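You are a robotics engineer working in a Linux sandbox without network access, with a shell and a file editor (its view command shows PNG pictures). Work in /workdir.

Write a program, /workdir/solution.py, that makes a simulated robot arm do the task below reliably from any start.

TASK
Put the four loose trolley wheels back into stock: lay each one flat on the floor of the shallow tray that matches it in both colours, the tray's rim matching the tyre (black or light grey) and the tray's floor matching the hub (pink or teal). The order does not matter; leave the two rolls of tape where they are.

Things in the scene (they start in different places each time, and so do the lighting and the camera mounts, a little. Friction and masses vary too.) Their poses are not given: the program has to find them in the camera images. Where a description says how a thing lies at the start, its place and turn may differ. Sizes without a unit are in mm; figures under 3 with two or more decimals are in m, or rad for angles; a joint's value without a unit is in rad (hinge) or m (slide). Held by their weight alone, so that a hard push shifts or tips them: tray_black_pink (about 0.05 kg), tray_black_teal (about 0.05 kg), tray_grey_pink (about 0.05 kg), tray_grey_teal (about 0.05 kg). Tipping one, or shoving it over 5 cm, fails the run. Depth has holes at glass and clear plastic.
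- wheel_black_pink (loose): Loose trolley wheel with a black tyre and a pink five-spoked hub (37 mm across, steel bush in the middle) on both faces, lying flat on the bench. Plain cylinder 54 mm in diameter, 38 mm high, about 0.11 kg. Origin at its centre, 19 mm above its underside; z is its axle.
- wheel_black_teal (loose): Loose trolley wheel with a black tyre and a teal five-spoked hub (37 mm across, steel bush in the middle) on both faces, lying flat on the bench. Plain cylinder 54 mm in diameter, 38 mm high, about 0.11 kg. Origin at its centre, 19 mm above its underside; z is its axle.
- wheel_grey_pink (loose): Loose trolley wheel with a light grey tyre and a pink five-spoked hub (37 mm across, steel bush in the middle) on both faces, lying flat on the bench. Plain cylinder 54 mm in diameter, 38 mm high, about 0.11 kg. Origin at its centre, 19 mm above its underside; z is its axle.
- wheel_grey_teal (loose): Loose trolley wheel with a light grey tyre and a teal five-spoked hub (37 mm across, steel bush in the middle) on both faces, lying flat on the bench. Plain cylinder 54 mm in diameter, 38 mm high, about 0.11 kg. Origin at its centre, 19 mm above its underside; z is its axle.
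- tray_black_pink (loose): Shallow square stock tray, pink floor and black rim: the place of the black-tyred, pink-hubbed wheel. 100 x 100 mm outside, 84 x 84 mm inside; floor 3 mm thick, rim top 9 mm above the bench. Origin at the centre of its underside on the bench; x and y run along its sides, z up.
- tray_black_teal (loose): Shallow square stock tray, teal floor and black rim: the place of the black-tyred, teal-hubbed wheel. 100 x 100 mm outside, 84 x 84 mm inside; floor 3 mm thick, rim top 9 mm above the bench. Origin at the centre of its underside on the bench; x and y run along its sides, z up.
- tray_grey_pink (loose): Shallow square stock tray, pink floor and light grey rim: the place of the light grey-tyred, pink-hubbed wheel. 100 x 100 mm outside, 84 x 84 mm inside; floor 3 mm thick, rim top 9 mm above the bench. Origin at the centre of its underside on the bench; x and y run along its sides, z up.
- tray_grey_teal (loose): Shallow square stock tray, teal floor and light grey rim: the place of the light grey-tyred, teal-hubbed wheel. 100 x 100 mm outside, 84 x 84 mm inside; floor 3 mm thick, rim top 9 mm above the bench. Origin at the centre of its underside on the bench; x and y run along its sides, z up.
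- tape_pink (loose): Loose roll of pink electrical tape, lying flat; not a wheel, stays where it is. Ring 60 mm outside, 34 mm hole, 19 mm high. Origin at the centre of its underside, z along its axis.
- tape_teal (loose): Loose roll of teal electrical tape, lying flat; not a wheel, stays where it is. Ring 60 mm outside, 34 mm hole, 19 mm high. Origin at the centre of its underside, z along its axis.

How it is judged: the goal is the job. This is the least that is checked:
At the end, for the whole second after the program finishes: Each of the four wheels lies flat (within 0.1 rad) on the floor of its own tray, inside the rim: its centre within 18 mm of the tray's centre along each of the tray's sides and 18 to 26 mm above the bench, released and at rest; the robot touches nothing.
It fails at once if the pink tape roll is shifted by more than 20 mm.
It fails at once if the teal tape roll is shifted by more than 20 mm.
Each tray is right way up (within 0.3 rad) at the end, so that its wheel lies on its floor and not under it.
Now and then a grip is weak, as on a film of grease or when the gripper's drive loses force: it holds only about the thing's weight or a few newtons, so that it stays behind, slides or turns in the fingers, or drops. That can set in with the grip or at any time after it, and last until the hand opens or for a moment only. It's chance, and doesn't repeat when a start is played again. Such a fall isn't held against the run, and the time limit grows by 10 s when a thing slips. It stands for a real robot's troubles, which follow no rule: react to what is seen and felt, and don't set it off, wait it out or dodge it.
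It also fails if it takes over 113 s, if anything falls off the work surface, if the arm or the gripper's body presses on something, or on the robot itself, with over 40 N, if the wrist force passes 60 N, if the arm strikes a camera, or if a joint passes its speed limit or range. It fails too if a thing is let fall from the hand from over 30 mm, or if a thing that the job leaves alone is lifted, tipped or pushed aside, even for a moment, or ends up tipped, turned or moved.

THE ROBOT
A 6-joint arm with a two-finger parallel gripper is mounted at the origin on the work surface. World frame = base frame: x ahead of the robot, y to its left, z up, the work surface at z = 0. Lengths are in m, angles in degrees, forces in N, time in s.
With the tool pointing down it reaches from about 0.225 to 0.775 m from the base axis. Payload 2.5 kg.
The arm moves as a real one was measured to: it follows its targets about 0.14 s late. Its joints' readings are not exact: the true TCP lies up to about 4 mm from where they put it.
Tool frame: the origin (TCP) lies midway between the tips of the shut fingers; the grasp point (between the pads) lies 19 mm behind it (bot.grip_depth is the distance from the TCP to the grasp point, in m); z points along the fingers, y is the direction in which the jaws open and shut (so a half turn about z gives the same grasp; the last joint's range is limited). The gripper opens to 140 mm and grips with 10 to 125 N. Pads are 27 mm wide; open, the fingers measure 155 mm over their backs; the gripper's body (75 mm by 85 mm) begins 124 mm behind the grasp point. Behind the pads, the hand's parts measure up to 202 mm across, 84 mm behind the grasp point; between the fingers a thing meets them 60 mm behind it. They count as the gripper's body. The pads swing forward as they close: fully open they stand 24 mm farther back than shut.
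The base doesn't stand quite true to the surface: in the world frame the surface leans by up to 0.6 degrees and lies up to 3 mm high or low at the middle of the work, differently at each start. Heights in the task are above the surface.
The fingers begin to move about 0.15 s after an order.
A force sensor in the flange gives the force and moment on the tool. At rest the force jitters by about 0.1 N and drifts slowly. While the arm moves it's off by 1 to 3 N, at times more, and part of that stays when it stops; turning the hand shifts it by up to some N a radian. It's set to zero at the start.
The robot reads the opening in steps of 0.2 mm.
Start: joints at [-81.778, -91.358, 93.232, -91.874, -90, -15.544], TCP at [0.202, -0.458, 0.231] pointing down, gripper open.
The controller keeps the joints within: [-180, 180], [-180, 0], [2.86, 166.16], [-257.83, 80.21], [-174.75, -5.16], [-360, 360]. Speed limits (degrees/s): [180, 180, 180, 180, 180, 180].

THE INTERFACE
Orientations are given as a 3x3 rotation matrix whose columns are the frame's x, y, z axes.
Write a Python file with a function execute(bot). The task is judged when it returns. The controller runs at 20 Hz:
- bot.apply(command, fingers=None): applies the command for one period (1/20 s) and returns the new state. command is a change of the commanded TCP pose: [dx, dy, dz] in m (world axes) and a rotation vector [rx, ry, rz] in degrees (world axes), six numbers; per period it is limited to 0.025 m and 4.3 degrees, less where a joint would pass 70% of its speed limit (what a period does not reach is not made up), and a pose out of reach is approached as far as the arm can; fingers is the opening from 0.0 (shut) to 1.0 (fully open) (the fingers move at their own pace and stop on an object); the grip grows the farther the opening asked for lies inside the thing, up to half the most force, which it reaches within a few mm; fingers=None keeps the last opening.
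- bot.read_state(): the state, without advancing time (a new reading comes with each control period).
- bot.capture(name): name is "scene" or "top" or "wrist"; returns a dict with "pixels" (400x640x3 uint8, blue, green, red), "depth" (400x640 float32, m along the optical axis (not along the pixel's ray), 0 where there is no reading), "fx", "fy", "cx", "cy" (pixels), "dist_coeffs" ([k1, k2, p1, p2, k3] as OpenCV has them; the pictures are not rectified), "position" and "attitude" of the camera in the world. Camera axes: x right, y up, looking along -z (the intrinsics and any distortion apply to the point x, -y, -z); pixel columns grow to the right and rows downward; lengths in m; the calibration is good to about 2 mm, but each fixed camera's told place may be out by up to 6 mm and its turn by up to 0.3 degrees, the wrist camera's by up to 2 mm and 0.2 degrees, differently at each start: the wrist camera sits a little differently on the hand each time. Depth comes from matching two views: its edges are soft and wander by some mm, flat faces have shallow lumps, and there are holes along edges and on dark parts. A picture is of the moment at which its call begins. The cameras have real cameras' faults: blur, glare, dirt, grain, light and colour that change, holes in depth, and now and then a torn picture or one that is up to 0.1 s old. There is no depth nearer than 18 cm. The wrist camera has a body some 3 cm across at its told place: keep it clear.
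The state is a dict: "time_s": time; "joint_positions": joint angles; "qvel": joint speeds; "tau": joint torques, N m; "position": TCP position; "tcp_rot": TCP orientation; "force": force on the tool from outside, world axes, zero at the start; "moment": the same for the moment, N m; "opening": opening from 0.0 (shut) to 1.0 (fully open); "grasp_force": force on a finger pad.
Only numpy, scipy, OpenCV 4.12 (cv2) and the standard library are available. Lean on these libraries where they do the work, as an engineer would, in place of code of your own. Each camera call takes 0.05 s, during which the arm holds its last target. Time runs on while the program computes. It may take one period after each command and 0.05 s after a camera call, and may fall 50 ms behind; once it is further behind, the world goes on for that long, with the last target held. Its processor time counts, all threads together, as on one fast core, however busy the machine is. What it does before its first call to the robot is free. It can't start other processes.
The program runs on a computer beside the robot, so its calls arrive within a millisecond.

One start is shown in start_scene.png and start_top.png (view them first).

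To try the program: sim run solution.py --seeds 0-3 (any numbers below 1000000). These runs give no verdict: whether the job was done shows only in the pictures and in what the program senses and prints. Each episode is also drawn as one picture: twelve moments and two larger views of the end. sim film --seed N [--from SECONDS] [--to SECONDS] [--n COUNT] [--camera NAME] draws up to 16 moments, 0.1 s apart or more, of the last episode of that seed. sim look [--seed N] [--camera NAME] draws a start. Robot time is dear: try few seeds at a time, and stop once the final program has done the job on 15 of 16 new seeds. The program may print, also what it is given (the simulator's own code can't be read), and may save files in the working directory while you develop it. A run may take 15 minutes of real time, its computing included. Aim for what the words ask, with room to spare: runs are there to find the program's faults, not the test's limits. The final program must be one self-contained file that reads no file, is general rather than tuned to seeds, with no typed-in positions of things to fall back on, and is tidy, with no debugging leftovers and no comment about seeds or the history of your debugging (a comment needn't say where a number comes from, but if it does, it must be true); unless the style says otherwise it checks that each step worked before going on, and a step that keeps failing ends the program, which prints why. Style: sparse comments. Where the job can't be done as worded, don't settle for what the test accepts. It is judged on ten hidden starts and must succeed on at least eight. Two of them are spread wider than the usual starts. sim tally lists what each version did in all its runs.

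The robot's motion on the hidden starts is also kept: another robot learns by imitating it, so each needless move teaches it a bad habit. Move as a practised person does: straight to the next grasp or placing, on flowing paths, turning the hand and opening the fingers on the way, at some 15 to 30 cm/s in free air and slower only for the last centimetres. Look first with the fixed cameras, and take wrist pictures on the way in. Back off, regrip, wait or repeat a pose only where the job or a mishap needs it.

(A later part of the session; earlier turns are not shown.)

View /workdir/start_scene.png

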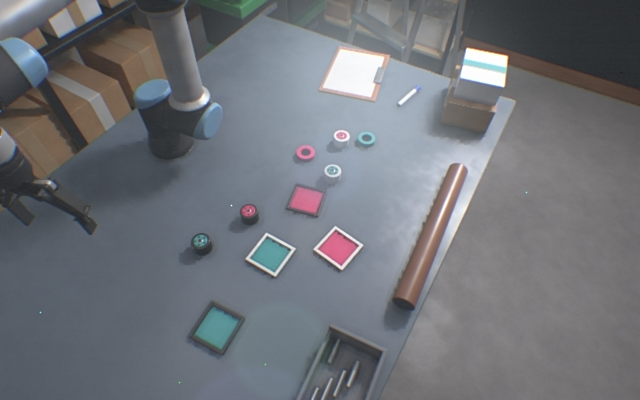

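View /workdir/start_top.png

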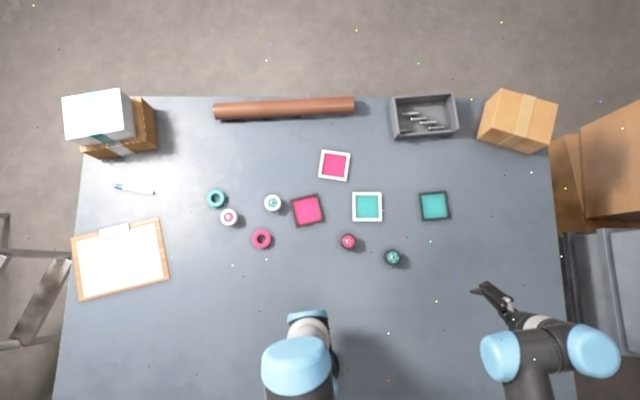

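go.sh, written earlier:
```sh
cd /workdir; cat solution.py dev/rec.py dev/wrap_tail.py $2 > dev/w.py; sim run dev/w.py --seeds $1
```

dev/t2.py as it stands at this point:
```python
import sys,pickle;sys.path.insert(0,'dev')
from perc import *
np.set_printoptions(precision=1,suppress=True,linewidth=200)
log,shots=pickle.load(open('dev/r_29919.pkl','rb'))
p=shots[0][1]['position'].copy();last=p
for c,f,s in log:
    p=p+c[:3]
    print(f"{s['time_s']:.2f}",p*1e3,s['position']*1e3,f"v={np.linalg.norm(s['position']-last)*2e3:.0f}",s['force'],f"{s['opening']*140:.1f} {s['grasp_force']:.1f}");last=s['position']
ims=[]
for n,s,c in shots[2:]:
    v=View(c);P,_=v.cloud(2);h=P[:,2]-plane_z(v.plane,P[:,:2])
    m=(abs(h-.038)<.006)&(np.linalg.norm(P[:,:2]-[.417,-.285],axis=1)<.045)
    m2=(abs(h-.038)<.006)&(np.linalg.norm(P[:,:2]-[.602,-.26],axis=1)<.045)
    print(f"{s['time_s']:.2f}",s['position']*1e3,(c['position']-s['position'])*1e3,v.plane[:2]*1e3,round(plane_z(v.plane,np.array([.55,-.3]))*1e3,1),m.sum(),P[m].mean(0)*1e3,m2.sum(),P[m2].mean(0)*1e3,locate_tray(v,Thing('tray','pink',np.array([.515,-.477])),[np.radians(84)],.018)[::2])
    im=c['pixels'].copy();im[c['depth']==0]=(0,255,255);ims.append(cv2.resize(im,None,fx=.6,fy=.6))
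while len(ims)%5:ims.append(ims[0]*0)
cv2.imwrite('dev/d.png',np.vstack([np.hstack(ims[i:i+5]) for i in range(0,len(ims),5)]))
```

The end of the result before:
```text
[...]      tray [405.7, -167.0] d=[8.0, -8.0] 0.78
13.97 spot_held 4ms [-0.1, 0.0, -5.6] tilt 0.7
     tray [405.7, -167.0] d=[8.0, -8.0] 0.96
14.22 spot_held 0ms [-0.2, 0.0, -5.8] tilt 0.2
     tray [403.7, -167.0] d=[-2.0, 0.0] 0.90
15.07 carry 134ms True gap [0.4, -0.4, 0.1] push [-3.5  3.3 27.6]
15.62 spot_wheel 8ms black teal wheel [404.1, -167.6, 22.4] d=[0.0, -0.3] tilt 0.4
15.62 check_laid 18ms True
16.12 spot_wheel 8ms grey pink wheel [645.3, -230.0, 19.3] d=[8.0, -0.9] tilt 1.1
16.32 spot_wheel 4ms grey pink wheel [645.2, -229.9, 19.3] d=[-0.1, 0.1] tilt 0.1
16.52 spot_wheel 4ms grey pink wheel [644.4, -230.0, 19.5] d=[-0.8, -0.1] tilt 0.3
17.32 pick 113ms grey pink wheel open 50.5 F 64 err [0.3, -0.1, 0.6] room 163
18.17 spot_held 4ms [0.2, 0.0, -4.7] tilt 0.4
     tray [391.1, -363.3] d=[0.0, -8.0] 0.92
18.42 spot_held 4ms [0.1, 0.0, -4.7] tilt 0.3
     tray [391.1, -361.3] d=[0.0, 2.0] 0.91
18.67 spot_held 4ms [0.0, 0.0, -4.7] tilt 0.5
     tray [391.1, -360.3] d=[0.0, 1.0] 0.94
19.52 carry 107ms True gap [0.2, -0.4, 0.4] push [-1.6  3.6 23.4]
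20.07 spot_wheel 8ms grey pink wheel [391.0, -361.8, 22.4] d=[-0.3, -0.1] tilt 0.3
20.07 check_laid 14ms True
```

```bash
cd /workdir; cat > dev/sheet.py <<'E'
import sys,pickle,cv2,numpy as np
log,shots=pickle.load(open(f'dev/r_{sys.argv[1]}.pkl','rb'))
a,b=float(sys.argv[2]),float(sys.argv[3]);ims=[]
for n,s,c in shots:
    if a<=s['time_s']<=b:
        im=c['pixels'].copy();im[c['depth']==0]=im[c['depth']==0]//2+np.array([0,40,40],'u1');cv2.putText(im,f"{n} {s['time_s']:.2f}",(5,25),0,.9,(0,255,255),2);ims.append(cv2.resize(im,None,fx=.7,fy=.7))
ims=ims[:24]
while len(ims)%4:ims.append(ims[0]*0)
cv2.imwrite('dev/d.png',np.vstack([np.hstack(ims[i:i+4]) for i in range(0,len(ims),4)]))
E
cat > dev/tr.py <<'E'
import sys,pickle,numpy as np
np.set_printoptions(precision=1,suppress=True,linewidth=200)
log,shots=pickle.load(open(f'dev/r_{sys.argv[1]}.pkl','rb'))
a,b=float(sys.argv[2]),float(sys.argv[3])
p=shots[0][1]['position'].copy();last=p;t=0
for c,f,s in log:
    p=p+c[:3]
    if a<=s['time_s']<=b:print(f"{s['time_s']:.2f}",p*1e3,s['position']*1e3,f"v={np.linalg.norm(s['position']-last)*1e2/(s['time_s']-t):.0f} w={np.linalg.norm(c[3:]):.1f}",s['force'],f"{f*140:.0f} {s['opening']*140:.1f} {s['grasp_force']:.1f}")
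    last=s['position'];t=s['time_s']
E
python3 dev/sheet.py 75714 1 10; python3 dev/tr.py 75714 0 7.7
```

View /workdir/dev/d.png

View /workdir/pics/film_11_0.png

```text
0.47 [ 203.1 -456.7  230.5] [ 201.6 -457.6  231.2] v=0 w=0.0 [-0.4 -0.   0.2] 140 140.1 0.0
0.52 [ 206.4 -454.9  229.1] [ 202.  -457.4  231. ] v=1 w=0.0 [-0.4 -0.4 -0. ] 82 140.1 0.0
0.57 [ 211.4 -452.1  227.1] [ 203.3 -456.7  230.5] v=3 w=0.0 [-1.  -0.4 -0.5] 82 140.1 0.0
0.62 [ 217.9 -448.5  224.3] [ 205.9 -455.2  229.3] v=6 w=0.0 [-1.4 -0.6  0.2] 82 140.1 0.0
0.67 [ 226.1 -443.9  220.9] [ 210.  -453.   227.6] v=10 w=0.0 [-1.7 -0.3  0.3] 82 130.2 0.0
0.72 [ 236.  -438.4  216.8] [ 215.7 -449.9  225.3] v=14 w=0.0 [-1.8 -0.7 -0.3] 82 117.6 0.0
0.77 [ 247.5 -432.   212. ] [ 223.  -445.9  222.3] v=18 w=0.0 [-2.7 -0.7  1.2] 82 105.1 0.0
0.82 [ 259.  -425.6  207.2] [ 231.9 -441.1  218.6] v=22 w=0.0 [-2.2 -0.6  0.6] 82 92.8 0.0
0.87 [ 270.5 -419.2  202.4] [ 242.1 -435.5  214.3] v=25 w=0.0 [-1.2 -0.8 -0.6] 82 82.8 0.0
0.92 [ 282.  -412.8  197.6] [ 252.9 -429.5  209.8] v=26 w=0.0 [-0.7 -0.5 -0.8] 82 82.1 0.0
0.97 [ 293.5 -406.5  192.8] [ 264.1 -423.4  205.2] v=27 w=0.0 [-1.4 -0.8 -0.7] 82 82.1 0.0
1.02 [ 305.  -400.1  188. ] [ 275.4 -417.1  200.4] v=28 w=0.0 [ 0.1 -0.1 -0.3] 82 81.9 0.0
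1.07 [ 316.5 -393.7  183.2] [ 286.9 -410.7  195.7] v=28 w=0.0 [-0.7  0.9  0.2] 82 81.9 0.0
1.12 [ 327.9 -387.3  178.5] [ 298.3 -404.4  190.9] v=28 w=0.0 [-1.2  0.7 -0.2] 82 81.9 0.0
1.17 [ 339.4 -380.9  173.7] [ 309.8 -398.   186.1] v=28 w=0.0 [-0.3  0.1 -0.6] 82 81.9 0.0
1.22 [ 350.9 -374.5  168.9] [ 321.3 -391.6  181.4] v=28 w=0.0 [ 0.5  0.2 -0.8] 82 81.9 0.0
1.27 [ 362.4 -368.1  164.1] [ 332.8 -385.2  176.6] v=28 w=0.0 [-0.7  0.3 -0.2] 82 81.9 0.0
1.32 [ 373.9 -361.7  159.3] [ 344.3 -378.9  171.9] v=28 w=0.0 [-1.5  0.1 -0.7] 82 81.9 0.0
1.37 [ 385.4 -355.3  154.5] [ 355.7 -372.4  167. ] v=28 w=0.0 [-0.9  1.8 -0.7] 82 81.9 0.0
1.42 [ 396.9 -348.9  149.7] [ 367.2 -366.   162.2] v=28 w=0.0 [-1.   0.2 -0.8] 82 81.9 0.0
1.47 [ 408.4 -342.5  144.9] [ 378.7 -359.6  157.4] v=28 w=0.0 [-0.5  0.1 -0.1] 82 81.9 0.0
1.52 [ 419.9 -336.1  140.1] [ 390.2 -353.3  152.6] v=28 w=0.0 [-0.3  0.7  0. ] 82 81.9 0.0
1.57 [ 431.4 -329.7  135.3] [ 401.7 -346.9  147.9] v=28 w=0.0 [-1.2  0.1 -0.1] 82 81.9 0.0
1.67 [ 449.6 -316.5  127. ] [ 421.9 -335.2  139.2] v=25 w=0.0 [-0.9 -0.5 -0.1] 82 81.9 0.0
1.72 [ 464.6 -306.6  119.6] [ 431.3 -329.6  135.3] v=23 w=0.0 [-1.4 -0.1  0.6] 82 81.9 0.0
1.77 [ 475.5 -300.   113.5] [ 443.5 -321.8  129.9] v=31 w=0.0 [-0.8  0.9 -0.4] 82 81.9 0.0
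1.82 [ 486.2 -293.8  106.8] [ 456.1 -313.4  123.7] v=33 w=0.0 [-0.   0.6 -0.7] 82 81.9 0.0
1.92 [ 503.4 -284.3   93. ] [ 476.7 -299.9  112.1] v=27 w=0.0 [-0.2  0.2  0.6] 82 81.9 0.0
1.97 [ 514.2 -278.2   82. ] [ 486.  -294.9  106.3] v=24 w=0.0 [-0.5 -0.9  1.5] 82 81.9 0.0
2.07 [ 524.8 -272.4   63.6] [ 504.9 -283.8   90.2] v=27 w=0.0 [-0.2 -0.1 -0.5] 82 81.9 0.0
2.12 [ 527.1 -271.1   54.5] [ 512.5 -280.    81.9] v=24 w=0.0 [-0.4  0.   2.2] 82 81.9 0.0
2.17 [ 527.7 -270.8   46. ] [ 518.9 -276.3   71.4] v=26 w=0.0 [ 0.4  0.8 -0.5] 82 81.9 0.0
2.22 [ 527.7 -270.8   38.5] [ 523.  -273.6   61.3] v=23 w=0.0 [-0.4  0.1 -0.5] 82 81.9 0.0
2.27 [ 527.7 -270.8   32. ] [ 525.4 -272.1   52. ] v=19 w=0.0 [-0.1  0.7  0.2] 82 81.9 0.0
2.32 [ 527.7 -270.8   26.5] [ 526.5 -271.4   43.9] v=17 w=0.0 [0.1 0.9 0.3] 82 81.9 0.0
2.37 [ 527.7 -270.8   22.2] [ 527.1 -271.    36.8] v=14 w=0.0 [-0.7  0.2 -1.1] 82 81.9 0.0
2.42 [ 527.7 -270.8   19. ] [ 527.4 -270.8   30.7] v=12 w=0.0 [-0.   0.2 -0.7] 82 81.9 0.0
2.47 [ 527.7 -270.8   17.9] [ 527.5 -270.7   25.8] v=10 w=0.0 [ 0.1  0.5 -0.5] 82 81.9 0.0
2.52 [ 527.7 -270.8   17.4] [ 527.5 -270.7   22.2] v=7 w=0.0 [-0.2 -0.1 -0.7] 82 81.9 0.0
2.57 [ 527.7 -270.8   17.4] [ 527.5 -270.7   19.9] v=5 w=0.0 [ 0.2 -0.1 -0. ] 39 81.9 0.0
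2.62 [ 527.7 -270.8   17.4] [ 527.5 -270.7   18.6] v=3 w=0.0 [ 0.1  0.2 -0.3] 39 81.9 0.0
2.67 [ 527.7 -270.8   17.4] [ 527.6 -270.7   17.9] v=1 w=0.0 [-0.   0.2 -0.1] 39 81.9 0.0
2.72 [ 527.7 -270.8   17.4] [ 527.6 -270.7   17.6] v=1 w=0.0 [-0.   0.6 -0.3] 39 72.0 0.0
2.77 [ 527.7 -270.8   17.4] [ 527.6 -270.7   17.5] v=0 w=0.0 [ 0.1  0.5 -0.3] 39 59.7 0.0
2.82 [ 527.7 -270.8   17.4] [ 528. -271.   18.] v=1 w=0.0 [ 1.8 -0.7  4. ] 39 50.7 63.3
2.87 [ 527.7 -270.8   19.4] [ 528. -271.   18.] v=0 w=0.0 [-0.3 -0.2  4.8] 39 50.7 63.9
2.92 [ 527.7 -270.8   23.4] [ 527.8 -270.8   18.2] v=1 w=0.0 [ 0.1  0.3 -1.8] 39 50.7 63.3
2.97 [ 527.7 -270.8   29.4] [ 527.5 -270.6   19.5] v=3 w=0.0 [-0.   0.5 -1.5] 39 50.7 63.3
3.02 [ 527.6 -270.3   37.4] [ 527.4 -270.6   22.5] v=6 w=0.0 [-0.5 -0.9 -2. ] 39 50.7 63.3
3.07 [ 526.9 -267.    44.5] [ 527.4 -270.4   27.4] v=10 w=0.0 [ 0.3 -0.1 -2.1] 39 50.7 63.3
3.12 [ 525.5 -260.6   50.6] [ 527.3 -269.6   33.6] v=13 w=0.0 [ 0.5 -1.2 -2. ] 39 50.7 63.3
3.17 [ 523.5 -251.    55.7] [ 526.8 -266.9   40.2] v=14 w=0.0 [-0.1 -1.4 -1.9] 39 50.7 63.3
3.22 [ 520.9 -238.9   59.6] [ 525.8 -261.8   46.3] v=16 w=0.0 [ 0.1 -2.3 -0.1] 39 50.7 63.3
3.27 [ 518.1 -225.5   62.4] [ 524.2 -254.    51.7] v=19 w=0.0 [ 0.4 -1.6  0.1] 39 50.7 63.3
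3.32 [ 515.2 -211.9   64.2] [ 522.1 -243.8   56.2] v=23 w=0.0 [ 0.6 -2.3 -0.5] 39 50.7 63.3
3.37 [ 512.3 -198.3   65.4] [ 519.7 -231.9   59.7] v=25 w=0.0 [-0.2 -2.  -0.6] 39 50.7 63.3
3.42 [ 509.4 -184.6   66.1] [ 517.1 -219.2   62.3] v=27 w=0.0 [-0.7 -0.8 -0.3] 39 50.7 63.3
3.47 [ 506.5 -170.9   66.4] [ 514.4 -205.9   64.1] v=27 w=0.0 [-0.5  0.  -0.7] 39 50.7 63.3
3.52 [ 503.6 -157.2   66.5] [ 511.5 -192.4   65.2] v=28 w=0.0 [ 0.2  0.1 -1.5] 39 50.7 63.3
3.57 [ 500.7 -143.5   66.5] [ 508.6 -178.8   65.9] v=28 w=0.0 [-0.2 -1.4 -0.8] 39 50.7 63.3
3.62 [ 497.8 -129.8   66.5] [ 505.7 -165.1   66.3] v=28 w=0.0 [-0.5 -0.7 -1.8] 39 50.7 63.3
3.67 [ 494.8 -116.1   66.5] [ 502.8 -151.4   66.4] v=28 w=0.0 [-0.6 -0.2 -1.1] 39 50.7 63.3
3.72 [ 491.9 -102.4   66.5] [ 499.9 -137.8   66.5] v=28 w=0.0 [-0.5 -0.5 -1.4] 39 50.7 63.3
3.77 [489.  -88.7  66.5] [ 497.  -124.1   66.5] v=28 w=0.0 [ 0.1 -1.  -0.6] 39 50.7 63.3
3.82 [486.1 -75.   66.5] [ 494.1 -110.4   66.5] v=28 w=0.0 [ 1.3 -0.3 -0.9] 39 50.7 63.3
3.87 [483.2 -61.3  66.5] [491.2 -96.7  66.5] v=28 w=0.0 [ 0.3  0.1 -1.6] 39 50.7 63.3
3.92 [480.3 -47.6  66.5] [488.3 -83.   66.5] v=28 w=0.0 [ 0.   0.2 -2. ] 39 50.7 63.3
3.97 [477.4 -33.9  66.5] [485.4 -69.3  66.5] v=28 w=0.0 [-0.3 -0.3 -1.7] 39 50.7 63.3
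4.02 [474.5 -20.3  66.5] [482.5 -55.6  66.5] v=28 w=0.0 [-0.7  1.  -0.6] 39 50.7 63.3
4.07 [471.6  -6.6  66.5] [479.6 -41.9  66.5] v=28 w=0.0 [-0.1 -0.6  0.3] 39 50.7 63.3
4.12 [468.7   7.1  66.5] [476.7 -28.2  66.5] v=28 w=0.0 [ 0.6 -1.3 -1. ] 39 50.7 63.3
4.22 [463.6  30.6  66.9] [471.4  -4.   66.5] v=25 w=0.0 [ 0.7 -1.8 -0.3] 39 50.7 63.3
4.27 [459.6  49.   66.6] [469.    7.5  66.6] v=23 w=0.0 [ 0.5 -3.1 -0.9] 39 50.7 63.3
4.32 [456.7  62.8  65.8] [465.9  22.5  66.6] v=31 w=0.0 [-0.2 -0.1 -0.9] 39 50.7 63.3
4.37 [453.7  76.4  64.4] [462.6  38.3  66.4] v=32 w=0.0 [-1.   0.5 -1.3] 39 50.7 63.3
4.47 [448.8  99.5  60. ] [456.7  64.6  65.1] v=27 w=0.0 [-0.3 -0.4 -1.1] 39 50.7 63.3
4.52 [446.9 108.4  57.1] [454.4  76.2  63.7] v=24 w=0.0 [ 0.1 -0.7 -0.9] 39 50.7 63.3
4.57 [445.6 114.8  54.1] [451.7  89.   61.4] v=27 w=0.0 [ 0.3  1.2 -1.2] 39 50.7 63.3
4.62 [444.5 119.5  50.9] [449.2  99.8  58.6] v=23 w=0.0 [-0.8  0.8 -1. ] 39 50.7 63.3
4.72 [443.4 124.8  44.7] [445.8 113.8  53.3] v=15 w=0.0 [-0.5  0.3 -0.4] 39 50.7 63.3
4.77 [443.2 125.9  41.6] [445.1 118.   50.6] v=10 w=0.0 [-0.8 -0.4 -0.4] 39 50.7 63.3
4.82 [443.2 126.2  38.7] [444.3 121.5  47.2] v=10 w=0.0 [-0.1  0.5 -1.2] 39 50.7 63.3
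4.87 [443.2 126.2  36.2] [443.7 123.7  43.8] v=8 w=0.0 [-0.4  0.  -0.8] 39 50.7 63.3
4.92 [443.2 126.2  34. ] [443.4 125.   40.7] v=7 w=0.0 [ 0.3  0.7 -0.7] 39 50.7 63.3
4.97 [443.2 126.2  32. ] [443.2 125.6  38. ] v=6 w=0.0 [-0.2  0.2 -0.6] 39 50.7 63.3
5.02 [443.2 126.2  30.2] [443.1 125.9  35.5] v=5 w=0.0 [-0.3 -0.1 -0.9] 39 50.7 63.3
5.07 [443.2 126.2  28.6] [443.1 126.1  33.4] v=4 w=0.0 [-0.  -0.3 -1.1] 39 50.7 63.3
5.12 [443.2 126.2  27.1] [443.2 126.2  31.5] v=4 w=0.0 [-0.7  0.  -0.8] 39 50.7 63.3
5.17 [443.2 126.2  25.8] [443.1 126.2  29.7] v=4 w=0.0 [-0.9 -1.  -0.8] 39 50.7 63.3
5.22 [443.2 126.2  24.6] [443.1 126.2  28.1] v=3 w=0.0 [-0.1 -0.4 -0.1] 39 50.7 63.3
5.27 [443.2 126.2  23.5] [443.1 126.2  26.7] v=3 w=0.0 [ 0.2 -0.4 -0.5] 39 50.7 63.3
5.32 [443.2 126.2  22.4] [443.1 126.2  25.4] v=3 w=0.0 [-0.   0.1 -1.3] 39 50.7 63.3
5.37 [443.2 126.2  21.4] [443.1 126.2  24.2] v=2 w=0.0 [ 0.   0.3 -0.4] 39 50.7 63.3
5.42 [443.2 126.2  20.4] [443.1 126.2  23.1] v=2 w=0.0 [-0.3  0.3 -0.8] 39 50.7 63.3
5.47 [443.2 126.2  19.4] [443.7 126.2  22.7] v=2 w=0.0 [-6.2 -0.3 26.7] 39 50.7 65.5
5.52 [443.7 126.2  22.7] [444.4 126.2  22.5] v=1 w=0.0 [-10.3  -0.6  41.7] 39 50.7 66.8
5.57 [443.7 126.2  22.7] [444.5 126.2  22.7] v=0 w=0.0 [-4.9 -0.6 21.8] 82 50.7 65.2
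5.62 [443.7 126.2  22.7] [444.5 126.1  22.8] v=0 w=0.0 [ 0.9 -0.2  6.9] 82 50.7 64.0
5.67 [443.7 126.2  22.7] [444.4 126.2  22.9] v=0 w=0.0 [1.  0.  4.7] 82 50.7 63.9
5.72 [443.7 126.2  22.7] [443.9 126.2  22.7] v=1 w=0.0 [-0.1  0.  -0.5] 82 60.6 0.0
5.77 [443.7 126.2  24.7] [443.7 126.2  22.6] v=0 w=0.0 [ 0.  -0.1 -0.5] 82 72.9 0.0
5.82 [443.7 126.2  28.7] [443.6 126.2  23.1] v=1 w=0.0 [ 0.2  0.2 -0.8] 82 81.5 0.0
5.87 [443.7 126.2  34.7] [443.5 126.2  24.7] v=3 w=0.0 [ 0.2 -0.  -0.9] 82 81.9 0.0
5.92 [443.7 126.2  42.7] [443.5 126.2  27.9] v=6 w=0.0 [ 0.3 -0.4 -1.2] 82 81.9 0.0
5.97 [443.7 126.2  52.7] [443.5 126.1  32.9] v=10 w=0.0 [ 0.3 -0.1 -0.6] 82 81.9 0.0
6.02 [445.4 126.5  63. ] [443.6 126.2  39.7] v=14 w=0.0 [-0.7  0.6 -1.3] 82 81.9 0.0
6.12 [457.2 128.9  78.6] [445.2 126.4  55.3] v=16 w=0.0 [-1.6 -0.1 -0.7] 82 81.9 0.0
6.17 [467.8 131.   84.6] [448.  127.1  62.7] v=16 w=0.0 [-3.  -0.5 -0.8] 82 81.9 0.0
6.22 [480.8 133.6  89.1] [454.9 128.4  71.4] v=22 w=0.0 [-2.  -1.7  0.7] 82 81.9 0.0
6.27 [494.3 136.3  91.9] [464.4 130.2  79. ] v=25 w=0.0 [-2.5 -0.8  0.5] 82 81.9 0.0
6.32 [507.9 139.1  93.7] [475.6 132.4  84.9] v=26 w=0.0 [-2.  -0.7  1.3] 82 81.9 0.0
6.42 [531.3 144.2  95.1] [497.6 136.8  91.5] v=23 w=0.0 [-2.7 -0.  -0.3] 82 81.9 0.0
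6.47 [551.3 148.5  95.4] [508.5 139.2  93.1] v=23 w=0.0 [-4.1 -0.8 -0.1] 82 81.9 0.0
6.52 [565.3 151.4  94.7] [523.8 142.5  94.7] v=32 w=0.0 [-2.1 -0.9 -0.5] 82 81.9 0.0
6.57 [579.1 154.2  93.3] [540.2 145.8  95.4] v=34 w=0.0 [-1.  -0.9 -0.1] 82 81.9 0.0
6.67 [602.1 158.5  87.9] [567.  151.4  94.2] v=27 w=0.0 [-0.3 -0.2  0. ] 82 81.9 0.0
6.72 [616.4 161.3  82. ] [578.8 153.9  92.7] v=24 w=0.0 [-1.8 -0.7  1.4] 82 81.9 0.0
6.82 [631.6 164.2  67.2] [604.2 158.7  86.1] v=27 w=0.0 [ 0.3 -0.4  0.3] 82 81.9 0.0
6.87 [634.8 164.9  58.2] [614.4 160.7  80.9] v=23 w=0.0 [-0.   0.7  2.8] 82 81.9 0.0
6.92 [635.6 165.   49.7] [623.3 162.5  72.8] v=24 w=0.0 [0.3 0.5 1.1] 82 81.9 0.0
6.97 [635.6 165.   42.1] [629.1 163.6  63.8] v=22 w=0.0 [ 0.9  0.2 -0. ] 82 81.9 0.0
7.02 [635.6 165.   35.5] [632.3 164.3  55.1] v=19 w=0.0 [ 0.5  0.2 -0.1] 82 81.9 0.0
7.07 [635.6 165.   30. ] [633.9 164.6  47.1] v=16 w=0.0 [-0.1  0.3 -0. ] 82 81.9 0.0
7.12 [635.6 165.   25.6] [634.7 164.8  40.1] v=14 w=0.0 [-0.1  0.7  0.1] 82 81.9 0.0
7.17 [635.6 165.   22.4] [635.1 164.9  34.1] v=12 w=0.0 [0.2 0.9 0.6] 82 81.9 0.0
7.22 [635.6 165.   21.1] [635.3 164.9  29.2] v=10 w=0.0 [-0.3  0.7 -0.7] 82 81.9 0.0
7.27 [635.6 165.   20.5] [635.3 165.   25.5] v=7 w=0.0 [-0.6  0.6 -0.7] 82 81.9 0.0
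7.32 [635.6 165.   20.5] [635.4 165.   23.1] v=5 w=0.0 [-0.  -0.2 -0.4] 39 81.9 0.0
7.37 [635.6 165.   20.5] [635.4 165.   21.7] v=3 w=0.0 [-0.2  0.2 -0.3] 39 81.9 0.0
7.42 [635.6 165.   20.5] [635.4 165.   21.1] v=1 w=0.0 [-0.5 -0.  -0.3] 39 81.9 0.0
7.47 [635.6 165.   20.5] [635.5 165.   20.8] v=1 w=0.0 [ 0.1 -0.4 -0.2] 39 72.0 0.0
7.52 [635.6 165.   20.5] [635.5 165.   20.7] v=0 w=0.0 [ 0.2 -0.1 -0.1] 39 59.7 0.0
7.57 [635.6 165.   20.5] [635.9 165.   21.1] v=1 w=0.0 [1.1 0.7 3.9] 39 50.5 63.6
7.62 [635.6 165.   22.5] [635.9 165.   21.2] v=0 w=0.0 [0.2 0.4 5. ] 39 50.5 64.2
7.67 [635.6 165.   26.5] [635.7 165.   21.3] v=1 w=0.0 [ 0.1  0.4 -2.3] 39 50.5 63.6
```

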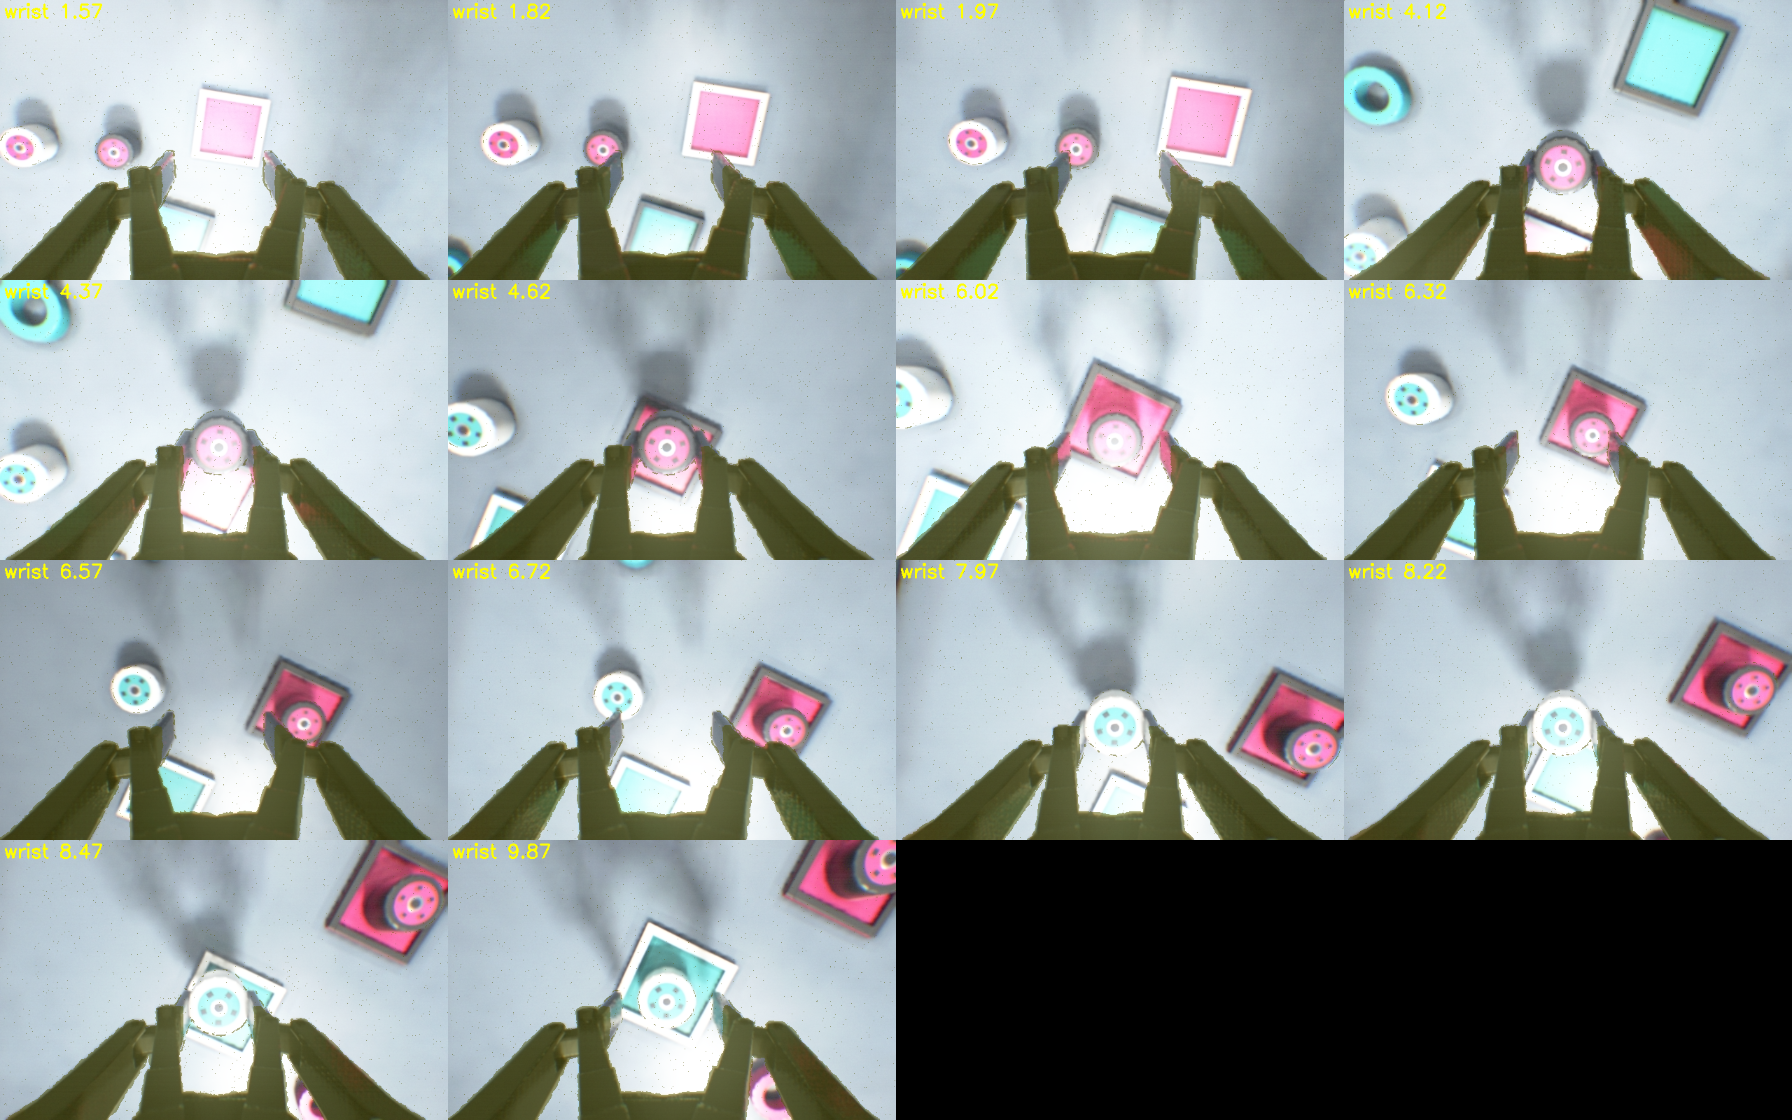

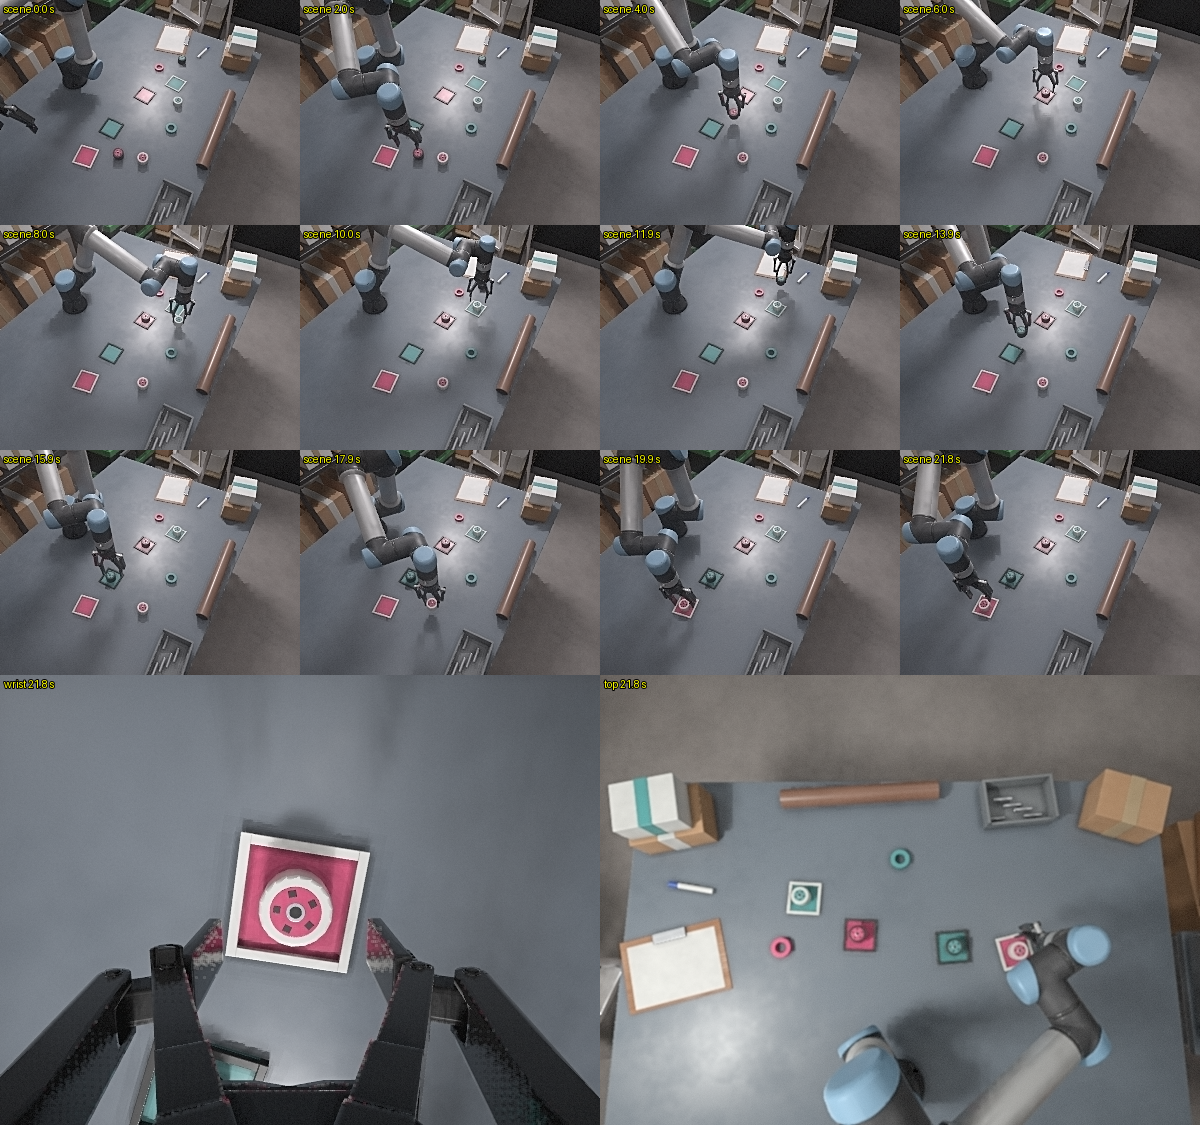

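```bash
cd /workdir; cat > dev/e2.py <<'E'

def run(self):
    global GRIP_SPAN
    GRIP_SPAN=.0535
    arm=self.arm;w=self.shortest_order()[0]
    self.pick(w)
    for g in (53.5,53,52.5,52,51.5,51,50,49,52):
        arm.span=g/1e3;arm.hold_until(lambda:False,6);print(g,round(arm.opening*1e3,1),round(arm.state['grasp_force'],1))
    for g in (52.5,51.5):
      arm.span=g/1e3;arm.hold_until(lambda:False,6)
      for i in range(6):
        arm.step(arm.position-.0007*UP,arm.rotation);print(g,round(arm.position[2]*1e3,1),round(arm.measured[0][2]*1e3,1),arm.state['force'].round(1),round(arm.state['grasp_force'],1))
        if arm.state['force'][2]>30:break
      arm.give_way();arm.span=.058;arm.hold_until(lambda:False,5)
      for i in range(4):arm.step(arm.position+.001*UP,arm.rotation)
Job.run=run
E
bash dev/go.sh 2-3 dev/e2.py
```

```text
seed 2: ran (9.37 s, 0.37 s of it while the program computed)
  peaks (forces smoothed over 0.04 s; joint_speed as a share of its limit): {'wrist_N': 38.98, 'joint_speed': 0.17}
  printed:
    53.5 53.7 4.8
    53 53.3 10.0
    52.5 53.1 15.5
    52 52.7 21.0
    51.5 52.5 26.6
    51 52.2 32.2
    50 51.6 43.8
    49 51.1 55.6
    52 52.2 30.4
    52.5 12.6 13.5 [ 0.1 -0.3  4. ] 22.3
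    52.5 11.9 13.5 [-1.5  1.4  9.5] 22.6
    52.5 11.2 13.3 [-2.5  2.  15.1] 23.0
    52.5 10.5 13.2 [-3.6  3.6 21.9] 23.5
    52.5 9.8 13.1 [-4.9  4.7 28.9] 23.9
    52.5 9.1 13.0 [-6.5  6.  36.3] 24.4
    51.5 16.3 17.1 [-0.8 -0.5  0.6] 25.1
    51.5 15.6 17.0 [-1.8  0.9  5.5] 25.5
    51.5 14.9 16.9 [-2.3  2.  11.5] 25.9
    51.5 14.2 16.8 [-4.   3.4 18.7] 26.4
    51.5 13.5 16.6 [-5.2  4.6 25.6] 27.0
    51.5 12.8 16.5 [-6.8  5.9 33.3] 27.5
    All four wheels were seen lying in their trays.
    saved 28098
seed 3: ran (9.21 s, 0.36 s of it while the program computed)
  peaks (forces smoothed over 0.04 s; joint_speed as a share of its limit): {'wrist_N': 41.01, 'joint_speed': 0.19}
  printed:
    53.5 53.7 5.1
    53 53.3 10.1
    52.5 53.1 15.4
    52 52.7 20.9
    51.5 52.5 26.4
    51 52.2 32.1
    50 51.6 43.5
    49 51.1 55.2
    52 52.2 30.2
    52.5 11.7 12.7 [ 0.3 -0.3  4.1] 22.2
    52.5 11.0 12.6 [-1.8  0.9 11. ] 22.6
    52.5 10.3 12.5 [-2.8  2.8 19. ] 23.1
    52.5 9.6 12.4 [-4.5  4.  28.2] 23.7
    52.5 8.9 12.2 [-5.8  5.3 36.8] 24.3
    51.5 15.5 16.3 [-0.1 -0.4  0.4] 24.9
    51.5 14.8 16.2 [-1.3  0.3  5.8] 25.3
    51.5 14.1 16.1 [-2.9  1.4 13.5] 25.9
    51.5 13.4 16.0 [-4.5  3.1 22.4] 26.5
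    51.5 12.7 15.9 [-5.6  4.7 31.8] 27.2
    All four wheels were seen lying in their trays.
    saved 16110
seed 2 drawn, picture: /workdir/pics/film_13_2.png
seed 3 drawn, picture: /workdir/pics/film_13_3.png
2 run
```

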